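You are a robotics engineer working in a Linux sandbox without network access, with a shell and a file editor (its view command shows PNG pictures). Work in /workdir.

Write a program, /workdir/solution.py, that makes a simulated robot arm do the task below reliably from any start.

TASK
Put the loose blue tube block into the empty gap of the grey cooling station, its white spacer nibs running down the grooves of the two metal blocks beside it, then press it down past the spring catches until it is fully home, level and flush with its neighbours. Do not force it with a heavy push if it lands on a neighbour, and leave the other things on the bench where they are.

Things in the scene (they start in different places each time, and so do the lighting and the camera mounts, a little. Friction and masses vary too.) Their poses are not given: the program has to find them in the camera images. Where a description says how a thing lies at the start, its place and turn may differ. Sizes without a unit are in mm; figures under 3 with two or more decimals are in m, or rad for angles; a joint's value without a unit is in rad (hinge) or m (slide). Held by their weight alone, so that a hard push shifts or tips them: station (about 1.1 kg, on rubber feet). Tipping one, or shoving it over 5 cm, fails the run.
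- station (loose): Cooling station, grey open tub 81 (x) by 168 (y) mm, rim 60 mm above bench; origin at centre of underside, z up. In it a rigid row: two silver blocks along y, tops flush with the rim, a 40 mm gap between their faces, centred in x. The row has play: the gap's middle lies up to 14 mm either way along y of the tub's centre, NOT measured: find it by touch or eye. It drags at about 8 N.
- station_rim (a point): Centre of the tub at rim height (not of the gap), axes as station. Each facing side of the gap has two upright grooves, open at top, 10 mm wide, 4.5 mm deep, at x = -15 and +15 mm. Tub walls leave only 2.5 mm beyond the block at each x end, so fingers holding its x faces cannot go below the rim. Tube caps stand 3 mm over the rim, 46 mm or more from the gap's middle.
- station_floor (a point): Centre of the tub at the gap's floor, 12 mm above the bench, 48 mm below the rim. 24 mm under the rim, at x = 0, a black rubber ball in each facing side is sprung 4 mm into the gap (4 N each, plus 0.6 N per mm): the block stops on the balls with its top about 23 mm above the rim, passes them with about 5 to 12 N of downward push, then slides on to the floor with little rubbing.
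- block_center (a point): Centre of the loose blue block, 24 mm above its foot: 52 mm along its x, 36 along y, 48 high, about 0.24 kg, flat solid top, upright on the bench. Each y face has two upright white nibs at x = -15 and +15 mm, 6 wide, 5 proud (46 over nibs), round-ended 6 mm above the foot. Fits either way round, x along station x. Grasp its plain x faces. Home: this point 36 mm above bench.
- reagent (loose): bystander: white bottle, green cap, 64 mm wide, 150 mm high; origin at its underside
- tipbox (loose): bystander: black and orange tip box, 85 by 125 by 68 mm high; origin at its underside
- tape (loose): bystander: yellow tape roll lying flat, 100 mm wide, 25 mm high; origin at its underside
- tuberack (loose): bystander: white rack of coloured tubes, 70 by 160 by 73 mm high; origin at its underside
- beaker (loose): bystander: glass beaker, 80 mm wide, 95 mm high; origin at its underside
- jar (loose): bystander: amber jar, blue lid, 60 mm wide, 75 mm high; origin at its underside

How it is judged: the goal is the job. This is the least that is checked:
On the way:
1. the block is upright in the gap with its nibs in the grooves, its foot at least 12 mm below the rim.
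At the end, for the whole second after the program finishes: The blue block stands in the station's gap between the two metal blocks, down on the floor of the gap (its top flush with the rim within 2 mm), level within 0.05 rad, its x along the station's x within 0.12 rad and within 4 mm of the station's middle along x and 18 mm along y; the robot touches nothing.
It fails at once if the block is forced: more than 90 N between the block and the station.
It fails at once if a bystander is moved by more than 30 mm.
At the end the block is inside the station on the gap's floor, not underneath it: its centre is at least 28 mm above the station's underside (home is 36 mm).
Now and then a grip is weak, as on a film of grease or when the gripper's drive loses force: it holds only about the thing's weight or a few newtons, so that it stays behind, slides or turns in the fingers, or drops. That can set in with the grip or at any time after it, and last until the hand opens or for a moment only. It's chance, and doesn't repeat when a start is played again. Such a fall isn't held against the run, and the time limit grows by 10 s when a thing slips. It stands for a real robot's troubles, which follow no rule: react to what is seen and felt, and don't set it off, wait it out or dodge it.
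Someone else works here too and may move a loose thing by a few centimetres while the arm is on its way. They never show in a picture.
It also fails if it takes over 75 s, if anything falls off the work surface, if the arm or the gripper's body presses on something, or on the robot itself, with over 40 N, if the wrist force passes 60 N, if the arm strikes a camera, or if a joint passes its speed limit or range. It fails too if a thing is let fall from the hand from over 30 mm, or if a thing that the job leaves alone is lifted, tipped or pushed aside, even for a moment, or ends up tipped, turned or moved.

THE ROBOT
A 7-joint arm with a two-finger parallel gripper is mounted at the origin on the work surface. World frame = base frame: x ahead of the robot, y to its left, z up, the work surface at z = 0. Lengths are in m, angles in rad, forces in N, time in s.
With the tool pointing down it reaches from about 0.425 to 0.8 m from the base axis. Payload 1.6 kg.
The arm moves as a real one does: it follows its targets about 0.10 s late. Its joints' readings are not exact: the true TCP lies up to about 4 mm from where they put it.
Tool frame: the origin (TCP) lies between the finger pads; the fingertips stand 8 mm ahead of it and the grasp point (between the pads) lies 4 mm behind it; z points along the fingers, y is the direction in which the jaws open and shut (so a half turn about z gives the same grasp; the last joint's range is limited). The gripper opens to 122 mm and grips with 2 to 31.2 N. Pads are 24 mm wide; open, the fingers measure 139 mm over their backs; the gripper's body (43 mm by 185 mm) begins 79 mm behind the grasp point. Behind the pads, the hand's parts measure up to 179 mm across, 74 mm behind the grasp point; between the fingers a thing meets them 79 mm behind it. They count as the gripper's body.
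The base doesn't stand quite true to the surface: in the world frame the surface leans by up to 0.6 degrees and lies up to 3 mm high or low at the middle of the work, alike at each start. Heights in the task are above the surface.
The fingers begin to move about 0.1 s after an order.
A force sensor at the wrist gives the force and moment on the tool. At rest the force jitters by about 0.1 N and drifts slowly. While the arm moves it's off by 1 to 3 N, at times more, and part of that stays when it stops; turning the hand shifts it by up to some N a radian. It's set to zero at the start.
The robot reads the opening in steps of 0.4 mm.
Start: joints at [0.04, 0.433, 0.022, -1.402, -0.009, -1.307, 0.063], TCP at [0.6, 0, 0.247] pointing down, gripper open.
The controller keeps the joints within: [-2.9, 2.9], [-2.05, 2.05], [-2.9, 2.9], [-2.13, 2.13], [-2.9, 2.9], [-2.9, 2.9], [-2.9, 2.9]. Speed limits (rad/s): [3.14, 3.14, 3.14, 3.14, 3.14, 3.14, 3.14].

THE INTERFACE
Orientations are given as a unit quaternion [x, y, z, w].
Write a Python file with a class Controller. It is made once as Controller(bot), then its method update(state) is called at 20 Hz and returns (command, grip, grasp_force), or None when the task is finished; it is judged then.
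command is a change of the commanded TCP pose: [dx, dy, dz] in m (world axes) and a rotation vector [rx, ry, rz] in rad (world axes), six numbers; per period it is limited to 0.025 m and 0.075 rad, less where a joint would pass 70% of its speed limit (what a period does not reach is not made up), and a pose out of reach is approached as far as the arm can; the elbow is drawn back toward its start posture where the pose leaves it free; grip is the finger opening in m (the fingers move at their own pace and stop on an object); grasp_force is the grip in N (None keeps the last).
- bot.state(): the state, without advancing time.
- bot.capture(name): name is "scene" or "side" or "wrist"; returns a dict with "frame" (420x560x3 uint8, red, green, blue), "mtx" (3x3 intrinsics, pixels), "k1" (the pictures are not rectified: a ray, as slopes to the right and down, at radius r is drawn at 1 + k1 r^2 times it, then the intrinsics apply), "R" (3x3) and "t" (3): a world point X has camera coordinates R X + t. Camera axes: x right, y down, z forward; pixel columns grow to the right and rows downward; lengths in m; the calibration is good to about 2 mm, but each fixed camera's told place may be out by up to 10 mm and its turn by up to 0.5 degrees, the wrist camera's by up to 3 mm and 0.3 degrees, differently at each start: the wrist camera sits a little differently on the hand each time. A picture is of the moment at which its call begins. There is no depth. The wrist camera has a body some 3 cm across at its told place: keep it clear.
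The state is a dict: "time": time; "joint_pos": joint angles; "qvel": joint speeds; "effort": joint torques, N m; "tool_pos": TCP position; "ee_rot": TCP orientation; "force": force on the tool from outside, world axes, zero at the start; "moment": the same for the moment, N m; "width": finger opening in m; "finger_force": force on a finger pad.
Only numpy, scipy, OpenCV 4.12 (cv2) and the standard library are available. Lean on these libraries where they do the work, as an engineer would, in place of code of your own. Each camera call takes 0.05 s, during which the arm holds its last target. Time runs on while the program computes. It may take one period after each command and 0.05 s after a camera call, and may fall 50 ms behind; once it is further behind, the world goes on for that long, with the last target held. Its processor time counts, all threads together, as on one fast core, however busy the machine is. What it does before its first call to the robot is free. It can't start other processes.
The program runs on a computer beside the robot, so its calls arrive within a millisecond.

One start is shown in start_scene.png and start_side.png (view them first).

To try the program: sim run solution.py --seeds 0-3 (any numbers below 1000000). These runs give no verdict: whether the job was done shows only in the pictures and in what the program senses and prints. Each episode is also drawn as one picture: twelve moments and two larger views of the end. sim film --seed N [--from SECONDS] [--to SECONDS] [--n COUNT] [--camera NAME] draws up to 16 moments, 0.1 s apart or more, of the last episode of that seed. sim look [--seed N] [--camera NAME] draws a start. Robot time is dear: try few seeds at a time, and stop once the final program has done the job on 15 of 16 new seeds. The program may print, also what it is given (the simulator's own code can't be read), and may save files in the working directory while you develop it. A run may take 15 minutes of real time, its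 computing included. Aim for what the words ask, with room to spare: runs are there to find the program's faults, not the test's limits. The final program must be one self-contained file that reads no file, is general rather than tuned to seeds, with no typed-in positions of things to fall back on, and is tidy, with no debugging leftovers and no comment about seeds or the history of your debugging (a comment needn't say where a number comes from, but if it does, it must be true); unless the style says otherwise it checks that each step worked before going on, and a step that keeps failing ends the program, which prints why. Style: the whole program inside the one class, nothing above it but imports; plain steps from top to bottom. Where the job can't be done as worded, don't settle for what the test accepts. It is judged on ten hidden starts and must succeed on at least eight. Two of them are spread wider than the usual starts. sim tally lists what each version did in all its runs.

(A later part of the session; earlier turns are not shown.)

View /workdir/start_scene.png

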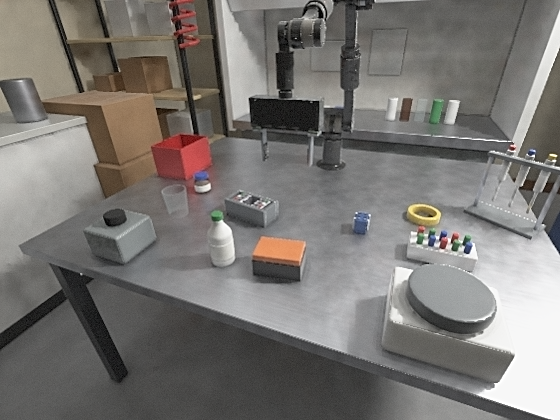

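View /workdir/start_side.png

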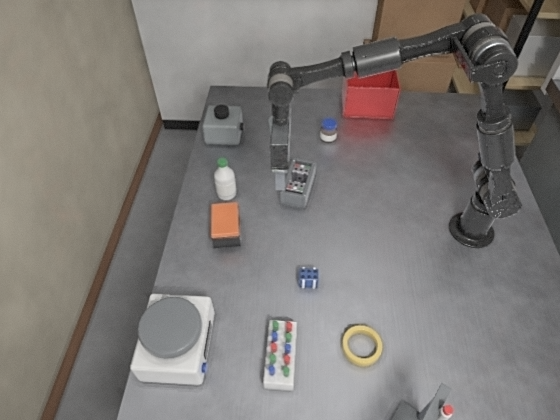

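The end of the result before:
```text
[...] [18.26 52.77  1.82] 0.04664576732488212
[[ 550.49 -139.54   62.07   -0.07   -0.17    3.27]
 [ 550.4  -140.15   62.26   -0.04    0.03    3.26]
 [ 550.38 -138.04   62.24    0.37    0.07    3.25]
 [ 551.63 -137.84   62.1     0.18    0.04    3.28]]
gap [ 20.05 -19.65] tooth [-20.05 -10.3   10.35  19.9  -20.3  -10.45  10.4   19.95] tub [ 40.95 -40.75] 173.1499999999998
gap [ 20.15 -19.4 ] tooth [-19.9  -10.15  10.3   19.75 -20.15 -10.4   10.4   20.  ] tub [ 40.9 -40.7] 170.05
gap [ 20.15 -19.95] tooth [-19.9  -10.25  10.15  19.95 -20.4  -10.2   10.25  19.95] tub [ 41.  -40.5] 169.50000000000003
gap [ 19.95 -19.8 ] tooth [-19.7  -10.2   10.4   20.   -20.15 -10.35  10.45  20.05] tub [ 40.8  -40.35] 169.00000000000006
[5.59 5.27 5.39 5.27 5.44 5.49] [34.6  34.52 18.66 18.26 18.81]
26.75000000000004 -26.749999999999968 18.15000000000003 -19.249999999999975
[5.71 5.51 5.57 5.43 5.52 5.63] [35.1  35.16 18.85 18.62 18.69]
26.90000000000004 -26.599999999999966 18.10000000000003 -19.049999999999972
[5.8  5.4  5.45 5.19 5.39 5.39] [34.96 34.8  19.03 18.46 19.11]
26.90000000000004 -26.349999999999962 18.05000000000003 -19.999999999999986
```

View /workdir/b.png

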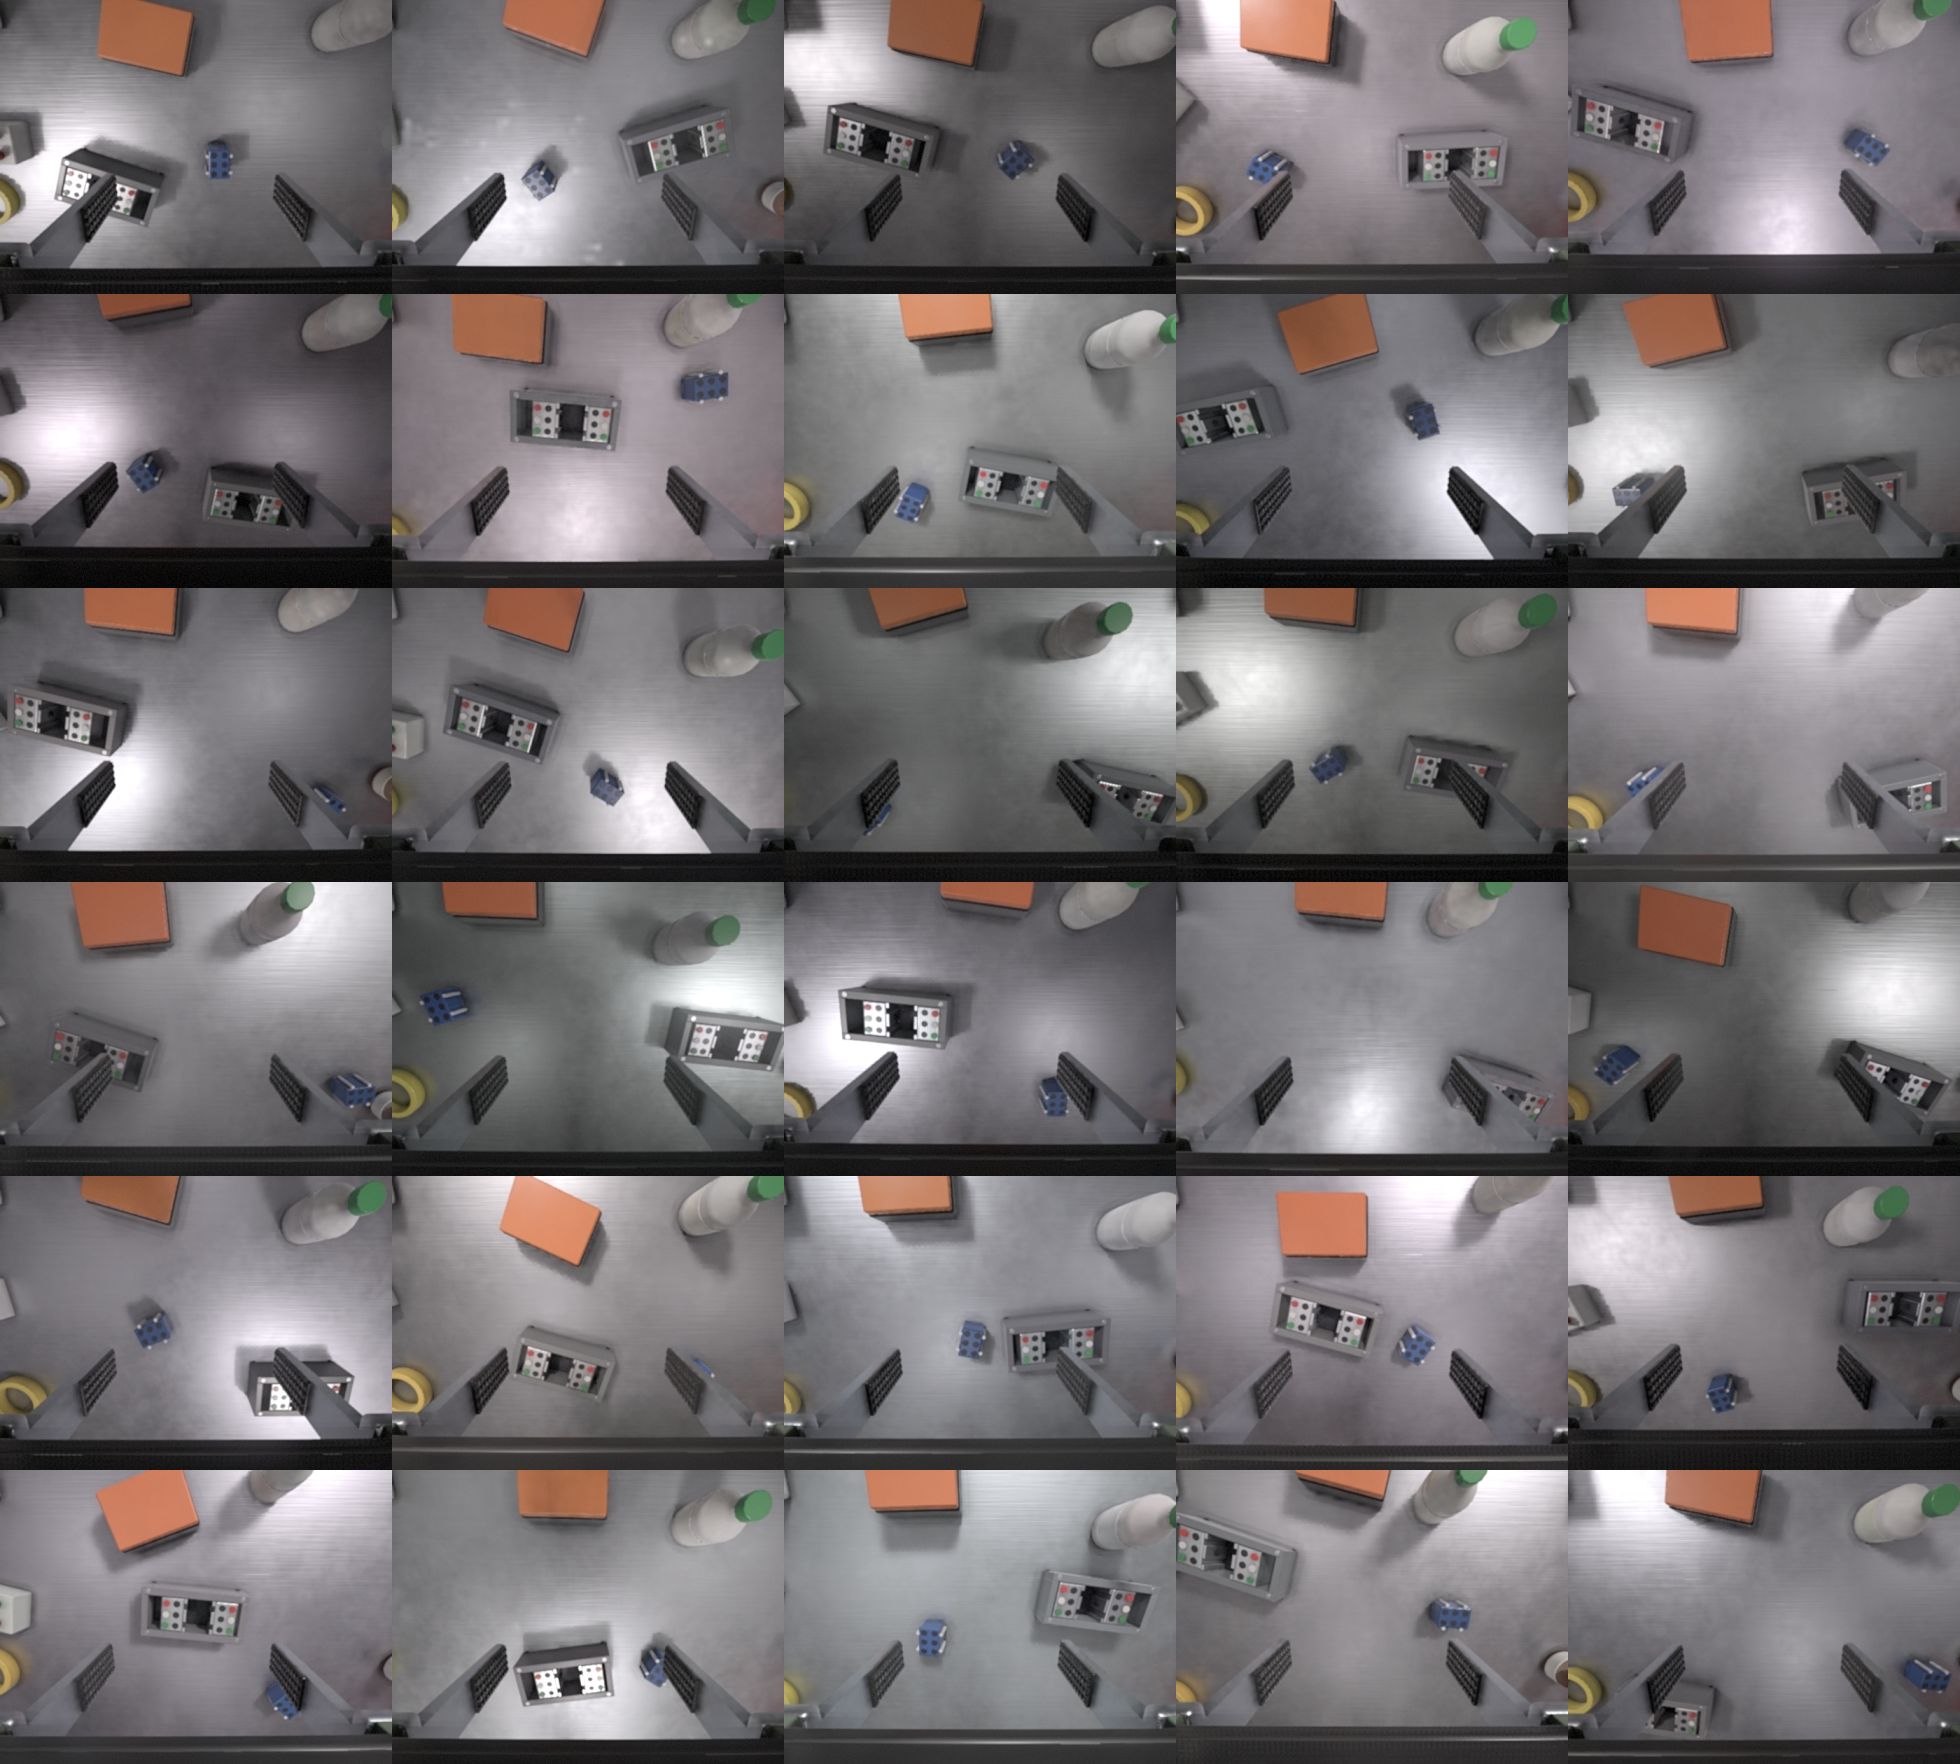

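```bash
cd /workdir; cat > solution.py <<'E'
import cv2
import numpy as np
from scipy.optimize import least_squares
from scipy.spatial.transform import Rotation


class Controller:
    """Puts the blue block into the station's gap and presses it home.

    Poses are 4x4 matrices in the world frame. The block's origin is the middle of its top, the
    gap's origin is its middle at rim height. Steps are generators that yield once a period.
    """

    PERIOD = 0.05
    BLOCK_HEIGHT = 0.048
    RIM_HEIGHT = 0.060
    TIP = 0.008             # fingertips ahead of the TCP
    GRASP_DEPTH = 0.018     # fingertips below the block's top
    CAMERA_AHEAD = 0.073    # wrist camera along tool x
    OPEN = 0.070
    GRIP_FORCE = 31.0

    # Round marks as x, y, z, radius, and the colour channel (see snap) in which each is dark.
    BLOCK_MARKS = np.array([(x, y, 0, 0.0054, 0) for x in (-0.0173, 0, 0.0173) for y in (-0.0092, 0.0092)])
    GAP_MARKS = np.array([(x, y, 0, 0.0052, 2) for x in (-0.01827, 0, 0.01827) for y in (-0.0365, 0.0365)]
                         + [(x, y, 0.002, 0.0053, 3) for x in (-0.01827, 0.01827) for y in (-0.05277, 0.05277)])

    def __init__(self, bot):
        cv2.setNumThreads(1)
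        self.bot = bot
        self.state = bot.state()
        self.aim = self.tool()
        self.grip = self.state["width"]
        self.gap = None
        self.steps = self.run()

    def update(self, state):
        self.state = state
        try:
            return next(self.steps), self.grip, self.GRIP_FORCE
        except StopIteration:
            print("Done: the block is home.")
        except RuntimeError as why:
            print("Stopped:", why)
        return None

    # ---------------------------------------------------------------- the job

    def run(self):
        self.gap = yield from self.find("gap")
        block = yield from self.find("block")
        for _ in range(5):
            if not self.is_in_gap(block):
                held = yield from self.pick(block)
                if held is not None:
                    yield from self.insert(held)
                block = yield from self.let_go_and_look()
            if self.is_in_gap(block):
                yield from self.press(block)
                block = yield from self.let_go_and_look()
                if self.is_home(block):
                    return
        raise RuntimeError("the block is not home after five tries")

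    def find(self, thing):
        """Search the reachable bench from above, from further viewpoints as needed."""
        for x, y in ((0.48, 0), (0.50, 0.16), (0.50, -0.16), (0.60, 0.08), (0.60, -0.08)):
            self.grip = 0.122
            yield from self.move(self.hand([x, y, 0.28], 0))
            yield from self.settle()
            shot = self.snap()
            for z in ((self.RIM_HEIGHT,) if thing == "gap" else (self.BLOCK_HEIGHT, 0.083, 0.108)):
                found = self.locate(shot, thing, self.flat([x + 0.08, y, z], 0), reach=0.36, turn=np.pi / 2)
                if found is not None:
                    return found
        raise RuntimeError(f"cannot find the {thing}")

    def pick(self, block):
        """Grasp the block by its x faces and lift it; returns its pose in the tool frame, or None."""
        self.grip = self.OPEN
        yaw = self.nearest_yaw(block)
        yield from self.move(self.hand(block[:3, 3] + [0, 0, 0.06], yaw))
        for height in (0.025, self.TIP - self.GRASP_DEPTH):
            for _ in range(4):
                yield from self.settle()
                block = self.locate(self.snap(), "block", block, reach=0.06, turn=0.6)
                if block is None:
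                    print("The block is not where it was.")
                    return None
                goal = self.hand(block[:3, 3] + [0, 0, height], self.nearest_yaw(block))
                if np.linalg.norm(goal[:2, 3] - self.tool()[:2, 3]) < 0.005:
                    break
                goal[2, 3] = self.aim[2, 3]
                yield from self.move(goal)
            if not (yield from self.move(goal, speed=0.1, limit=8)):
                print("The fingers met something on the way down.")
                return None
        yield from self.settle()
        block = self.locate(self.snap(), "block", block, reach=0.03, turn=0.3)
        if block is None or np.linalg.norm(block[:2, 3] - self.tool()[:2, 3]) > 0.006:
            print("The block is not between the fingers.")
            return None
        self.grip = 0.0
        yield from self.wait(0.6)
        held = self.see_held(self.snap(), np.linalg.inv(self.tool()) @ block)
        if held is None:
            print("The fingers did not close on the block.")
            return None
        yield from self.move(self.shifted(self.aim, [0, 0, 0.012]))
        yield from self.wait(0.15)
        lifted = self.see_held(self.snap(), held)
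        if lifted is None or self.has_slipped(held, lifted):
            print("The block slipped on lifting.")
            yield from self.move(goal, speed=0.05, limit=6)
            return None
        return lifted

    def insert(self, held):
        """Carry the block over the gap and lower it onto the spring catches."""
        self.gap = self.facing(self.gap, self.nearest_yaw(self.gap))
        over = self.hand_over_gap(held, 0.02)
        yield from self.move(self.shifted(self.aim, [0, 0, over[2, 3] - self.aim[2, 3]]))
        yield from self.move(over, holding=True)
        nudge = np.zeros(3)
        for _ in range(6):
            held = yield from self.line_up(held, nudge)
            if held is None:
                return
            depth, lever = yield from self.lower(held, nudge)
            if depth > 0.014 or not self.is_holding():
                return
            print(f"The block landed {depth * 1000:.0f} mm below the rim; lifting it to try again.")
            nudge = np.clip(nudge - 0.001 * np.clip(lever / 0.015, -1, 1), -0.003, 0.003)
            yield from self.move(self.shifted(self.aim, [0, 0, depth + 0.008]))
        raise RuntimeError("the block does not go into the gap")

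    def line_up(self, held, nudge):
        """Bring the block's foot just above the gap, measuring both in the same picture."""
        for _ in range(8):
            yield from self.settle()
            shot = self.snap()
            seen = self.see_held(shot, held)
            if seen is None:
                print("The block has left the fingers.")
                return None
            if self.has_slipped(held, seen):
                held = seen
            held[:3, 3] = seen[:3, 3]
            gap = self.locate(shot, "near half", self.gap, reach=0.05, turn=0.4)
            if gap is None:
                yield from self.find_gap_again(held)
                continue
            self.gap = gap
            goal = self.shifted(self.hand_over_gap(held, 0.006), nudge)
            error = goal[:3, 3] - shot["tool"][:3, 3]
            if np.linalg.norm(error[:2]) < 0.0012 and abs(error[2]) < 0.004:
                return held
            if np.linalg.norm(error[:2]) > 0.008:
                goal[2, 3] = self.aim[2, 3]
            yield from self.move(goal, holding=True)
        raise RuntimeError("cannot line the block up with the gap")

    def find_gap_again(self, held):
        """Draw the held block back so that it hides none of the row, look, and return over the gap."""
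        for back in (0.07, 0.11):
            yield from self.move(self.shifted(self.hand_over_gap(held, 0.05), -back * self.gap[:3, 1]), holding=True)
            yield from self.settle()
            gap = self.locate(self.snap(), "gap", self.gap, reach=0.1, turn=0.7)
            if gap is not None:
                self.gap = gap
                yield from self.move(self.hand_over_gap(held, 0.02), holding=True)
                return
        raise RuntimeError("lost sight of the station")

    def lower(self, held, nudge):
        """Go down until something stops the block; returns its foot's depth and where it touched."""
        goal = self.shifted(self.hand_over_gap(held, 0), nudge)
        force0, moment0 = self.state["force"], self.state["moment"]
        for _ in range(120):
            force, moment = self.state["force"] - force0, self.state["moment"] - moment0
            depth = goal[2, 3] - self.state["tool_pos"][2]
            if force[2] > 5 or depth > 0.024 or not self.is_holding():
                break
            step = np.array([0, 0, -(0.012 if depth < 0.01 else 0.02) * self.PERIOD])
            if depth < 0.002:
                step[:2] = 0.1 * (goal[:2, 3] - self.state["tool_pos"][:2])
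            else:
                step[:2] = 0.0001 * np.clip(force[:2] - np.clip(force[:2], -1.5, 1.5), -3, 3)
            yield self.command(self.shifted(self.aim, step))
        return depth, np.array([-moment[1], moment[0], 0]) / max(force[2], 1)

    def let_go_and_look(self):
        """Open the fingers, rise clear, and see where the block and the gap are."""
        if self.state["width"] > 0.04:
            self.grip = self.OPEN
            yield from self.wait(0.4)
        spot = self.tool()[:3, 3]
        yaw = self.yaw(self.aim)
        yield from self.move(self.hand([spot[0], spot[1], max(spot[2] + 0.025, 0.11)], yaw))
        self.grip = 0.09
        yield from self.move(self.shifted(self.aim, -0.04 * self.aim[:3, 0]))
        yield from self.settle()
        shot = self.snap()
        gap = self.locate(shot, "near half", self.gap, reach=0.03, turn=0.2)
        if gap is not None:
            self.gap = gap
        for z in (0.083, self.RIM_HEIGHT, self.BLOCK_HEIGHT, 0.108):
            block = self.locate(shot, "block", self.flat([spot[0], spot[1], z], yaw + np.pi / 2), reach=0.08, turn=np.pi / 2)
            if block is not None:
                return block
        return (yield from self.find("block"))

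    def press(self, block):
        """Push on the block's top with shut fingers until it stands on the floor."""
        self.grip = 0.0
        above = self.hand(block[:3, 3] + [0, 0, self.TIP + 0.008], self.nearest_yaw(self.gap))
        yield from self.move(self.shifted(above, [0, 0, 0.012]))
        yield from self.move(above)
        yield from self.settle()
        force0 = self.state["force"]
        for _ in range(160):
            push = (self.state["force"] - force0)[2]
            above_rim = self.state["tool_pos"][2] - self.TIP - self.gap[2, 3]
            if push > (15 if above_rim < 0.006 else 28) or above_rim < -0.008:
                break
            yield self.command(self.shifted(self.aim, [0, 0, -0.015 * self.PERIOD]))

    # ---------------------------------------------------------------- checks

    def is_holding(self):
        return 0.047 < self.state["width"] < 0.057

    def has_slipped(self, before, after):
        change = np.linalg.inv(before) @ after
        return np.linalg.norm(change[:3, 3]) > 0.003 or Rotation.from_matrix(change[:3, :3]).magnitude() > 0.04

    def is_in_gap(self, block):
        x, y, z = (np.linalg.inv(self.gap) @ block)[:3, 3]
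        return abs(x) < 0.008 and abs(y) < 0.008 and z < 0.036

    def is_home(self, block):
        return self.is_in_gap(block) and abs(block[2, 3] - self.gap[2, 3]) < 0.003

    # ---------------------------------------------------------------- seeing

    def snap(self):
        """A wrist picture as four channels: blue, blueness, grey, and lack of red or green."""
        tool = self.tool(self.bot.state())
        shot = dict(self.bot.capture("wrist"), tool=tool)
        red, green, blue = cv2.split(shot["frame"].astype(np.float32))
        shot["channels"] = [blue, blue - red, (red + green + blue) / 3, -abs(red - green)]
        return shot

    def project(self, shot, pose, points):
        rays = points @ (shot["R"] @ pose[:3, :3]).T + (shot["R"] @ pose[:3, 3] + shot["t"])
        slopes = rays[..., :2] / rays[..., 2:]
        slopes *= 1 + shot["k1"] * (slopes ** 2).sum(-1, keepdims=True)
        return slopes * np.diag(shot["mtx"])[:2] + shot["mtx"][:2, 2]

    def sample(self, shot, channel, pose, points):
        pixels = self.project(shot, pose, points).astype(np.float32)
        return cv2.remap(shot["channels"][channel], pixels, None, cv2.INTER_CUBIC, borderMode=cv2.BORDER_REPLICATE)

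    def grid(self, half_x, half_y, cell):
        x, y = np.meshgrid(*[cell * np.arange(-round(h / cell), round(h / cell) + 1) for h in (half_x, half_y)])
        return np.dstack([x, y, np.zeros_like(x)])

    def model(self, thing, cell):
        """A thing's marks, the channels it is sought in, and a sketch of its top in those."""
        if thing == "block":
            marks, channels, points = self.BLOCK_MARKS, (0, 1), self.grid(0.028, 0.020, cell)
            sketch = np.where((abs(points[..., :2]) < (0.026, 0.018)).all(-1, keepdims=True), (130, 70), (110, 10))
        else:
            marks, channels, points = self.GAP_MARKS, (2, 3), self.grid(0.027, 0.060, cell)
            sketch = np.where(abs(points[..., 1:2]) > 0.021, (170, 0), (40, 0))
        for x, y, _, radius, channel in marks:
            sketch[np.hypot(points[..., 0] - x, points[..., 1] - y) < radius] = (120, -90) if channel == 3 else (60, 0)
        if thing == "near half":
            rows = points[:, 0, 1] > 0.024
            marks, points, sketch = marks[marks[:, 1] > 0], points[rows], sketch[rows]
        return marks, channels, cv2.GaussianBlur(sketch.astype(np.float32), (0, 0), 0.7), points[0, 0]

    def locate(self, shot, thing, guess, reach, turn, tilt=0.01):
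        """A thing's pose within reach and turn of the guess, or None: match its sketch, then fit its marks."""
        cell = 0.002 if reach > 0.07 else 0.0015
        marks, channels, sketch, corner = self.model(thing, cell)
        points = self.grid(reach + 0.06, reach + 0.06, cell)
        view = cv2.merge([self.sample(shot, channel, guess, points) for channel in channels])
        middle = len(view) // 2
        matches = []
        for angle in np.linspace(-turn, turn, 2 * int(turn / 0.12) + 3):
            spin = cv2.getRotationMatrix2D((middle, middle), np.degrees(angle), 1)
            turned = cv2.warpAffine(view, spin, view.shape[:2], borderMode=cv2.BORDER_REPLICATE)
            _, score, _, cell_xy = cv2.minMaxLoc(cv2.matchTemplate(turned, sketch, cv2.TM_CCOEFF_NORMED))
            pose = guess @ self.flat([0, 0, 0], angle) @ self.flat(points[cell_xy[::-1]] - corner, 0)
            matches.append((score, pose))
        for score, pose in sorted(matches, key=lambda match: -match[0])[:4]:
            pose = self.fit_marks(shot, marks, pose, tilt) if score > 0.4 else None
            if pose is not None:
                return pose
        return None

    def fit_marks(self, shot, marks, guess, tilt):
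        """Refine a pose on the marks' centres; None if too few are seen or they do not fit."""
        spread = np.array([0.02, 0.02, 0.01, tilt, tilt, 0.3])
        change = np.zeros(6)

        def changed(change):
            return guess @ self.pose(change[:3], Rotation.from_rotvec(change[3:]))

        def misfit(change):
            return np.r_[(self.project(shot, changed(change), marks[seen, :3]) - pixels).ravel() / 0.15, change / spread]

        for least in (3, max(4, 0.65 * len(marks))):
            centres = [self.mark_centre(shot, changed(change), mark) for mark in marks]
            seen = [i for i, centre in enumerate(centres) if centre is not None]
            if len(seen) < least:
                return None
            pixels = np.array([centres[i] for i in seen])
            change = least_squares(misfit, change, x_scale=spread, loss="soft_l1", f_scale=2, ftol=1e-4).x
        return changed(change) if np.sqrt(np.mean(misfit(change)[:-6] ** 2)) < 4 else None

    def mark_centre(self, shot, pose, mark):
        """The pixel at a round mark's centre, from its edge along 32 spokes; None if it is not round."""
        angles = np.arange(32) * np.pi / 16
        spokes = np.c_[np.cos(angles), np.sin(angles), np.zeros(32)]
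        terms = np.c_[spokes[:, :2], np.ones(32)]
        centre = mark[:3].copy()
        for span in (0.0035, 0.0025, 0.002, 0.002):
            radii = mark[3] + np.linspace(-span, span, 17)
            values = self.sample(shot, int(mark[4]), pose, centre + spokes[:, None] * radii[:, None])
            rise = np.gradient(values, axis=1)
            weight = np.clip(rise - 0.5 * rise.max(1, keepdims=True), 0, None) + 1e-9
            edge = weight @ radii / weight.sum(1)
            trust = np.ones(32)
            for _ in range(3):
                circle = np.linalg.lstsq(terms * trust[:, None], edge * trust, rcond=None)[0]
                off = abs(edge - terms @ circle)
                trust = 1 / np.hypot(1, off / 0.0003)
            centre[:2] += circle[:2]
        contrast = np.percentile(values[:, -3] - values[:, 2], 20)
        if contrast < 4 or np.percentile(off, 75) > 0.0006 or abs(circle[2] - mark[3]) > 0.0011:
            return None
        return self.project(shot, pose, centre)

    def see_held(self, shot, held):
        """The block's pose in the tool frame, or None if it is not in the fingers."""
        if not self.is_holding():
            return None
        for sunk in (0, 0.012):
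            guess = self.shifted(shot["tool"] @ held, [0, 0, -sunk])
            block = self.locate(shot, "block", guess, reach=0.01, turn=0.1, tilt=0.03)
            if block is not None:
                return np.linalg.inv(shot["tool"]) @ block
        return None

    # ---------------------------------------------------------------- moving

    def command(self, goal):
        step = np.r_[goal[:3, 3] - self.aim[:3, 3], Rotation.from_matrix(goal[:3, :3] @ self.aim[:3, :3].T).as_rotvec()]
        self.aim = goal
        return step

    def move(self, goal, speed=0.3, limit=25, holding=False):
        """Move smoothly in a line; stops and returns False on a push over the limit or a dropped block."""
        start, force0 = self.aim, self.state["force"]
        shift = goal[:3, 3] - start[:3, 3]
        turn = Rotation.from_matrix(goal[:3, :3] @ start[:3, :3].T).as_rotvec()
        length, angle = np.linalg.norm(shift), np.linalg.norm(turn)
        duration = max(1.9 * length / speed, 1.9 * angle / 1.3, np.sqrt(length / 0.07), np.sqrt(angle / 0.6))
        for u in np.linspace(0, 1, int(duration / self.PERIOD) + 2)[1:]:
            if np.linalg.norm(self.state["force"] - force0) > limit or (holding and not self.is_holding()):
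                return False
            s = u ** 3 * (10 - 15 * u + 6 * u * u)
            yield self.command(self.pose(start[:3, 3] + s * shift,
                                         Rotation.from_rotvec(s * turn) * Rotation.from_matrix(start[:3, :3])))
        return True

    def wait(self, seconds):
        for _ in range(round(seconds / self.PERIOD)):
            yield np.zeros(6)

    def settle(self):
        """Wait until the arm has nearly come to rest."""
        for _ in range(8):
            before = self.state["tool_pos"]
            yield from self.wait(0.15)
            if np.linalg.norm(self.state["tool_pos"] - before) < 0.0003:
                return

    # ---------------------------------------------------------------- poses

    def pose(self, position, rotation):
        pose = np.eye(4)
        pose[:3, :3], pose[:3, 3] = rotation.as_matrix(), position
        return pose

    def flat(self, position, yaw):
        return self.pose(position, Rotation.from_euler("z", yaw))

    def hand(self, position, yaw):
        return self.pose(position, Rotation.from_euler("xz", [np.pi, yaw]))

    def tool(self, state=None):
        state = state or self.state
        return self.pose(state["tool_pos"], Rotation.from_quat(state["ee_rot"]))

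    def shifted(self, pose, shift):
        return self.flat(shift, 0) @ pose

    def yaw(self, pose):
        return np.arctan2(pose[1, 0], pose[0, 0])

    def nearest_yaw(self, thing):
        """The hand's yaw with the jaws along a thing's x that is nearest and within the wrist's range."""
        options = (self.yaw(thing) + np.pi / 2) % np.pi - np.array([0, np.pi])
        bearing = np.arctan2(thing[1, 3], thing[0, 3])
        return min(options[abs(options - bearing) < 2.3], key=lambda yaw: abs(yaw - self.yaw(self.aim)))

    def facing(self, thing, yaw):
        """A symmetric thing's pose, half turned if need be so that its y points to the camera's side."""
        return thing if thing[:2, 1] @ (np.cos(yaw), np.sin(yaw)) > 0 else thing @ self.flat([0, 0, 0], np.pi)

    def hand_over_gap(self, held, height):
        """The tool pose that puts the held block's foot at a height over the gap."""
        top = self.gap @ self.flat([0, 0, self.BLOCK_HEIGHT + height], 0 if held[0, 1] > 0 else np.pi)
        return top @ np.linalg.inv(held)
E
cat > wrap.txt <<'E'

import pickle, time, os
_B=Controller
def _d(P): return None if P is None else (np.round(P[:3,3]*1000,1).tolist(),np.round(Rotation.from_matrix(P[:3,:3]).as_euler('xyz',degrees=True),1).tolist())
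class Controller(_B):
    def __init__(s,bot):
        s.log=[];s.shots=[];s.calls=[];s.ph='';super().__init__(bot)
    def update(s,st):
        s.log.append(dict(st,aim=s.aim[:3,3].copy(),ph=s.ph))
        r=None
        try: r=super().update(st)
        finally:
            if r is None or (st['time']>73 and len(s.log)%20==0): pickle.dump((s.log,s.shots,s.calls),open('/workdir/d/last_%d.pkl'%s.__dict__.setdefault('id',time.time()*1000),'wb'))
        return r
    def snap(s):
        x=super().snap(); s.shots.append({k:v for k,v in x.items() if k!='channels'}); return x
    def locate(s,shot,thing,guess,*a,**k):
        r=super().locate(shot,thing,guess,*a,**k); s.calls.append((len(s.shots)-1,thing,guess,a,k,r))
        print('%.1f #%d'%(s.state['time'],len(s.shots)-1),thing,_d(r),'tcp',np.round(shot['tool'][:3,3]*1000,1)); return r
def _w(n):
    def f(s,*a,**k):
        s.ph=n; print('%.1f'%s.state['time'],n.upper()); r=yield from getattr(_B,n)(s,*a,**k)
        if n in('lower','press'): print('   ->',r,np.round(s.state['force'],1),np.round(s.state['tool_pos']*1000,1))
        return r
    setattr(Controller,n,f)
for n in 'find pick insert line_up lower let_go_and_look press set_down stand_up'.split():
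    if hasattr(_B,n): _w(n)
E
cat > go.sh <<'E'
cat solution.py wrap.txt > dev.py
for s in "$@"; do sim run dev.py --seeds $s > d/s$s.txt; f=$(ls d/last_*.pkl 2>/dev/null| tail -1); [ -n "$f" ] && mv $f d/s$s.pkl; cat d/s$s.txt; done
E
cat > off.py <<'E'
import cv2,numpy as np,pickle,time,glob
from solution import Controller,Rotation
np.set_printoptions(precision=1,suppress=True,linewidth=170)
class Bot:
    def state(s): return s.st
    def capture(s,n): return s.c
bot=Bot(); bot.st,o=pickle.load(open(sorted(glob.glob('d/start*'))[0],'rb')); C=Controller(bot)
def shot(c):
    bot.c=c; x=C.snap(); x['tool']=c.get('tool',x['tool']); return x
def d(P): return None if P is None else np.r_[P[:3,3]*1000,Rotation.from_matrix(P[:3,:3]).as_euler('xyz',degrees=True)]
if __name__=='__main__':
  for i in range(30):
    s=shot(dict(o['wrist'],frame=cv2.imread(f'looks/w{i}.png')[...,::-1])); t=time.time()
    print(i,d(C.locate(s,'gap',C.flat([.58,0,.06],0),.36,np.pi/2)),d(C.locate(s,'block',C.flat([.58,0,.048],0),.36,np.pi/2)),round(time.time()-t,2))
E
python3 off.py
```

```text
0 None [543.6 -33.8  49.   -0.2  -0.9   1.6] 0.91
1 [ 580.8 -156.4   59.4    0.1   -0.1   18. ] None 0.87
2 [581.8 177.2  58.5   0.2  -0.  -16.7] [542.1 -57.7  38.9   0.1   0.1 -43.8] 0.91
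3 [ 548.7 -139.9   59.9    0.     0.1    3.3] [525.  196.5  46.8   0.1  -0.5  59.1] 0.93
4 [610.  230.8  57.    0.4  -0.1 -16.8] [ 569.6 -176.2   47.     0.1   -0.8   56.5] 0.87
5 [455.  -85.2  57.9   0.1  -0.1  -8.9] [503.4 102.2  41.5   0.   -0.3  32.6] 0.89
6 [609.2  32.5  61.9   0.1  -0.2  -5. ] [ 663.4 -188.    44.7    0.3   -0.4  -80. ] 0.87
7 [492.8 -47.8  60.3  -0.   -0.1 -10.9] [440.6 139.3  45.5  -0.    0.5 -23.9] 0.92
8 [605.2 255.5  59.3   0.    0.2  11.3] None 0.86
9 None None 0.89
10 [602.  236.1  58.3   0.5  -0.1 -14.1] None 0.92
11 [591.6 154.2  57.6  -0.1  -0.2 -19. ] None 0.87
12 None None 0.89
13 None None 0.95
14 None None 0.95
15 None [ 453.  -292.2   56.1   -0.8    1.3  -81.4] 1.03
16 [ 554.8 -223.6   61.1   -0.4   -0.    -6.2] [608.2 259.   43.1   0.4  -0.2  16.5] 1.06
17 [590.4 131.3  61.4   0.4  -0.3  -5.7] [ 428.1 -139.8   47.3   -0.4   -0.5    1.2] 0.97
18 None None 0.93
19 None [494.5 284.8  46.   -0.1   0.1 -43. ] 0.98
20 None [554.6  81.2  46.1  -0.1  -0.  -67.7] 1.0
21 None None 0.97
22 [ 537.5 -123.7   57.8   -0.2   -0.1    6.3] [534.   22.3  39.4  -0.    0.  -10.1] 1.07
23 [578.   81.2  61.8  -0.    0.1 -15.7] [526.9 -75.   46.1   0.   -0.  -31.8] 1.02
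24 None [425.7  86.6  51.4  -0.   -0.1  18.2] 1.07
25 [578.    2.   59.8   0.    0.   -5.2] None 0.96
26 None None 1.01
27 [ 599.2 -174.7   58.4   -0.3   -0.3   -7.1] [525.6  95.7  41.3  -0.    0.2  -4.1] 1.03
28 [671.3 239.1  58.5   0.1  -0.3 -18.9] None 1.07
29 None None 1.03
```

```bash
cd /workdir; cat > o2.py <<'E'
from off import *
T=[]
fm=C.fit_marks
for i in (1,8,11,28,2,22):
    s=shot(dict(o['wrist'],frame=cv2.imread(f'looks/w{i}.png')[...,::-1]))
    L=[]
    C.fit_marks=lambda s,m,g,t:(L.append(g),print('  ',d(g),[C.mark_centre(s,g,k) is not None for k in m]),fm(s,m,g,t))[2]
    print(i);C.locate(s,'block',C.flat([.58,0,.048],0),.36,np.pi/2)
    g=L[0]; P=C.grid(.04,.04,.0003); uv=C.project(s,g,P).astype('f4')
    im=cv2.remap(s['frame'],uv,None,cv2.INTER_CUBIC)[...,::-1]
    T.append(np.vstack([im]+[cv2.cvtColor(cv2.normalize(C.sample(s,k,g,P),None,0,255,cv2.NORM_MINMAX).astype('u1'),8) for k in(0,1)]))
cv2.imwrite('a.png',np.hstack(T))
E
python3 o2.py
```

View /workdir/a.png

```text
1
Traceback (most recent call last):
  File "/workdir/o2.py", line 9, in <module>
    g=L[0]; P=C.grid(.04,.04,.0003); uv=C.project(s,g,P).astype('f4')
      ~^^^
IndexError: list index out of range
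```

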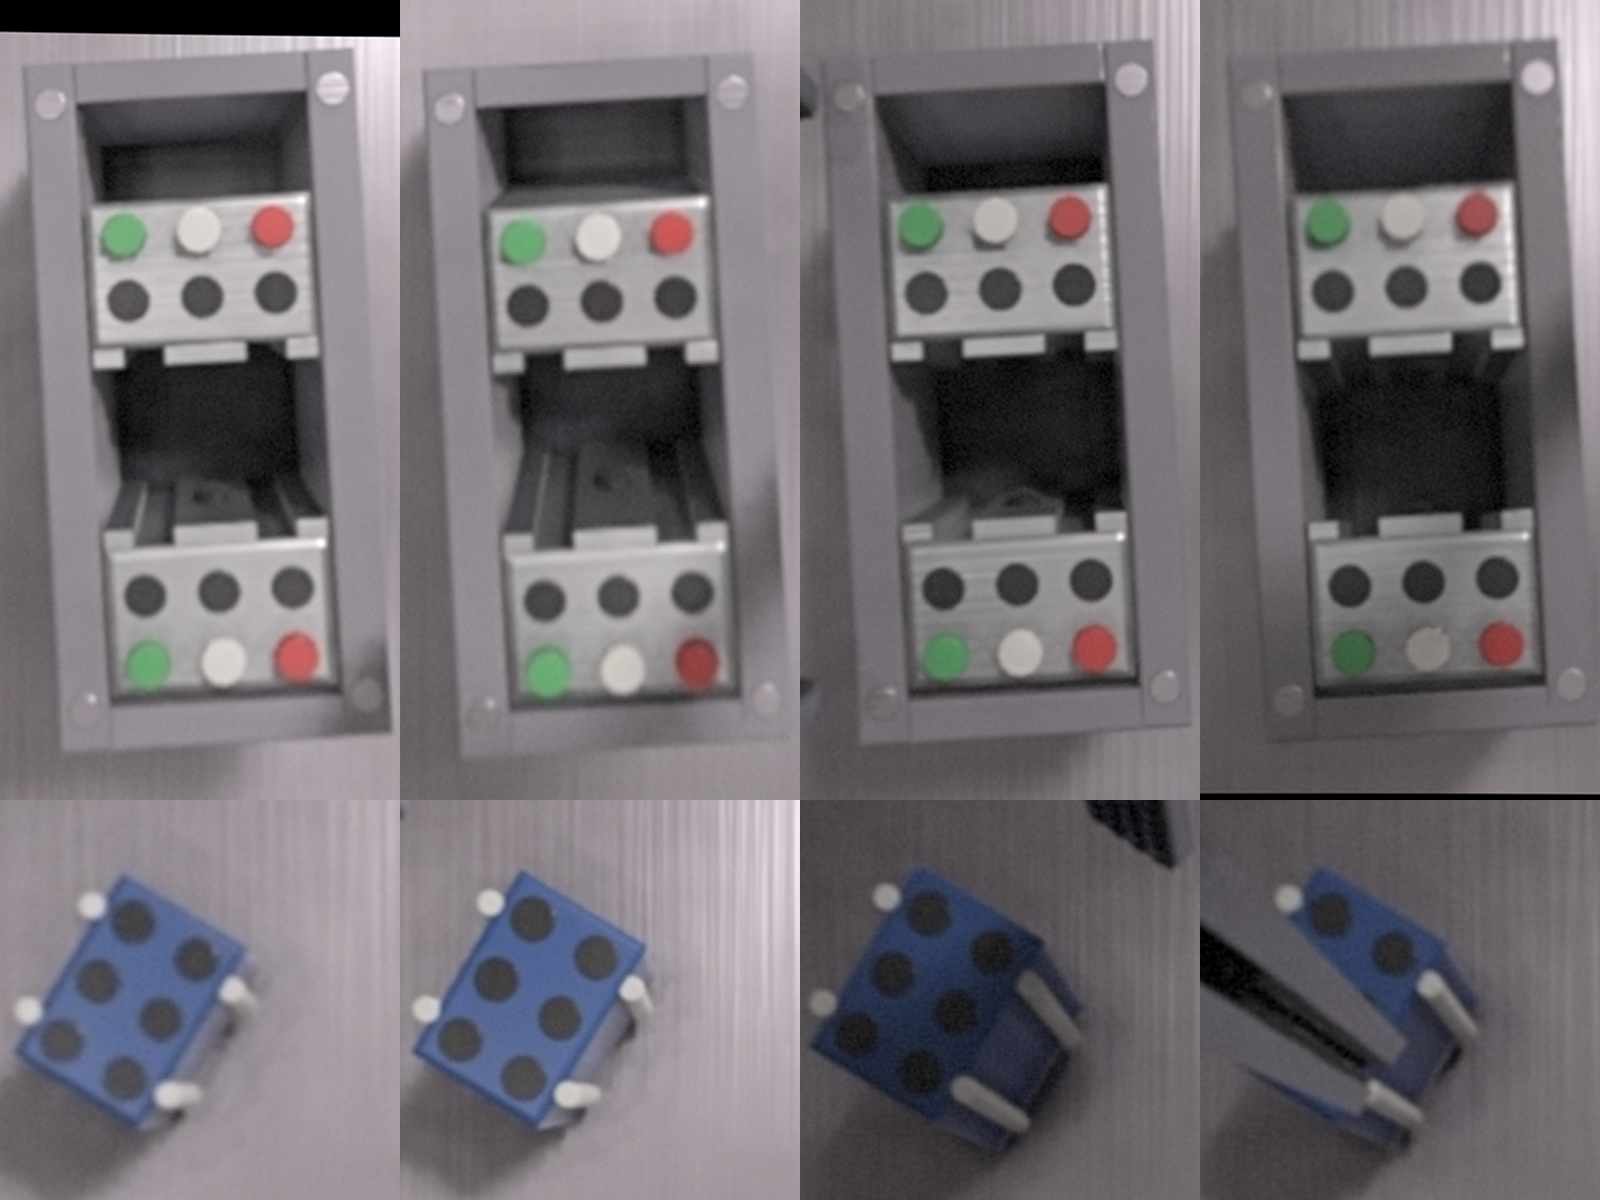

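```bash
cd /workdir; python3 - <<'E'
s=open('solution.py').read()
s=s.replace("self.grid(0.028, 0.020, cell)","self.grid(0.024, 0.016, cell)").replace("np.where((abs(points[..., :2]) < (0.026, 0.018)).all(-1, keepdims=True), (130, 70), (110, 10))","np.full((*points.shape[:2], 2), (130, 55))")
open('solution.py','w').write(s)
E
python3 o2.py; python3 off.py
```

View /workdir/a.png

```text
1
   [504.3  94.2  48.    0.    0.   32.1] [True, True, True, True, True, True]
8
   [606.5 -81.8  48.    0.    0.   19.3] [False, False, False, False, True, False]
   [606.9 -82.1  48.    0.    0.   12.9] [True, False, False, False, False, True]
   [607.4 -80.   48.    0.    0.   25.7] [False, False, False, True, True, True]
11
   [464.8 -29.2  48.    0.    0.   57.9] [False, False, True, False, True, False]
   [465.1 -28.6  48.    0.    0.   51.4] [False, False, True, False, True, False]
   [465.9 -29.4  48.    0.    0.   64.3] [False, False, True, False, False, False]
   [603.9 201.4  48.    0.    0.  -19.3] [True, True, True, False, True, True]
28
   [ 573.2 -132.1   48.     0.     0.    83.6] [True, False, False, True, True, True]
   [ 574. -132.   48.    0.    0.  -90.] [True, True, True, False, False, True]
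   [ 574. -132.   48.    0.    0.   90.] [True, False, False, True, True, True]
   [ 574.5 -132.1   48.     0.     0.    77.1] [True, False, False, True, True, True]
2
   [546.1 -56.6  48.    0.    0.  -45. ] [False, False, True, True, False, True]
22
   [537.8  21.9  48.    0.    0.  -12.9] [False, False, True, True, True, True]
0 None [543.6 -33.8  49.   -0.2  -0.9   1.6] 0.99
1 [ 580.8 -156.4   59.4    0.1   -0.1   18. ] [500.6  96.   41.8  -0.4  -0.1  34.1] 0.93
2 [581.8 177.2  58.5   0.2  -0.  -16.7] [542.1 -57.7  38.9   0.1   0.1 -43.8] 0.97
3 [ 548.7 -139.9   59.9    0.     0.1    3.3] [525.  196.5  46.8   0.1  -0.5  59.1] 1.03
4 [610.  230.8  57.    0.4  -0.1 -16.8] [ 569.6 -176.2   47.     0.1   -0.8   56.5] 1.0
5 [455.  -85.2  57.9   0.1  -0.1  -8.9] [503.4 102.2  41.5   0.   -0.3  32.6] 1.06
6 [609.2  32.5  61.9   0.1  -0.2  -5. ] [ 663.4 -188.    44.7    0.3   -0.4  -80. ] 1.04
7 [492.8 -47.8  60.3  -0.   -0.1 -10.9] [440.6 139.3  45.5  -0.    0.5 -23.9] 1.03
8 [605.2 255.5  59.3   0.    0.2  11.3] [606.5 -81.2  46.2   0.1   0.2  18.9] 1.0
9 None None 1.01
10 [602.  236.1  58.3   0.5  -0.1 -14.1] [591.9 191.1  61.4 -11.9   3.9 -12. ] 1.0
11 [591.6 154.2  57.6  -0.1  -0.2 -19. ] [607.2 193.6  62.3 -10.3   3.6 -16.4] 1.01
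12 None None 1.03
13 None None 1.03
14 None None 0.93
15 None [ 453.2 -292.    56.4   -0.8    1.3  -81.4] 0.97
16 [ 554.8 -223.6   61.1   -0.4   -0.    -6.2] [608.2 259.   43.1   0.4  -0.2  16.5] 0.94
17 [590.4 131.3  61.4   0.4  -0.3  -5.7] [ 428.1 -139.8   47.3   -0.4   -0.5    1.2] 0.91
18 None None 0.95
19 None [494.5 284.8  46.   -0.1   0.1 -43. ] 0.95
20 None [554.6  81.2  46.1  -0.1  -0.  -67.7] 0.93
21 None None 0.98
22 [ 537.5 -123.7   57.8   -0.2   -0.1    6.3] [534.   22.3  39.4  -0.    0.  -10.1] 0.98
23 [578.   81.2  61.8  -0.    0.1 -15.7] [526.9 -75.   46.1   0.   -0.  -31.8] 0.97
24 None [425.7  86.6  51.4  -0.   -0.1  18.2] 0.96
25 [578.    2.   59.8   0.    0.   -5.2] None 0.95
26 None None 1.0
27 [ 599.2 -174.7   58.4   -0.3   -0.3   -7.1] [525.6  95.7  41.3  -0.    0.2  -4.1] 1.0
28 [671.3 239.1  58.5   0.1  -0.3 -18.9] None 1.01
29 None None 1.03
```

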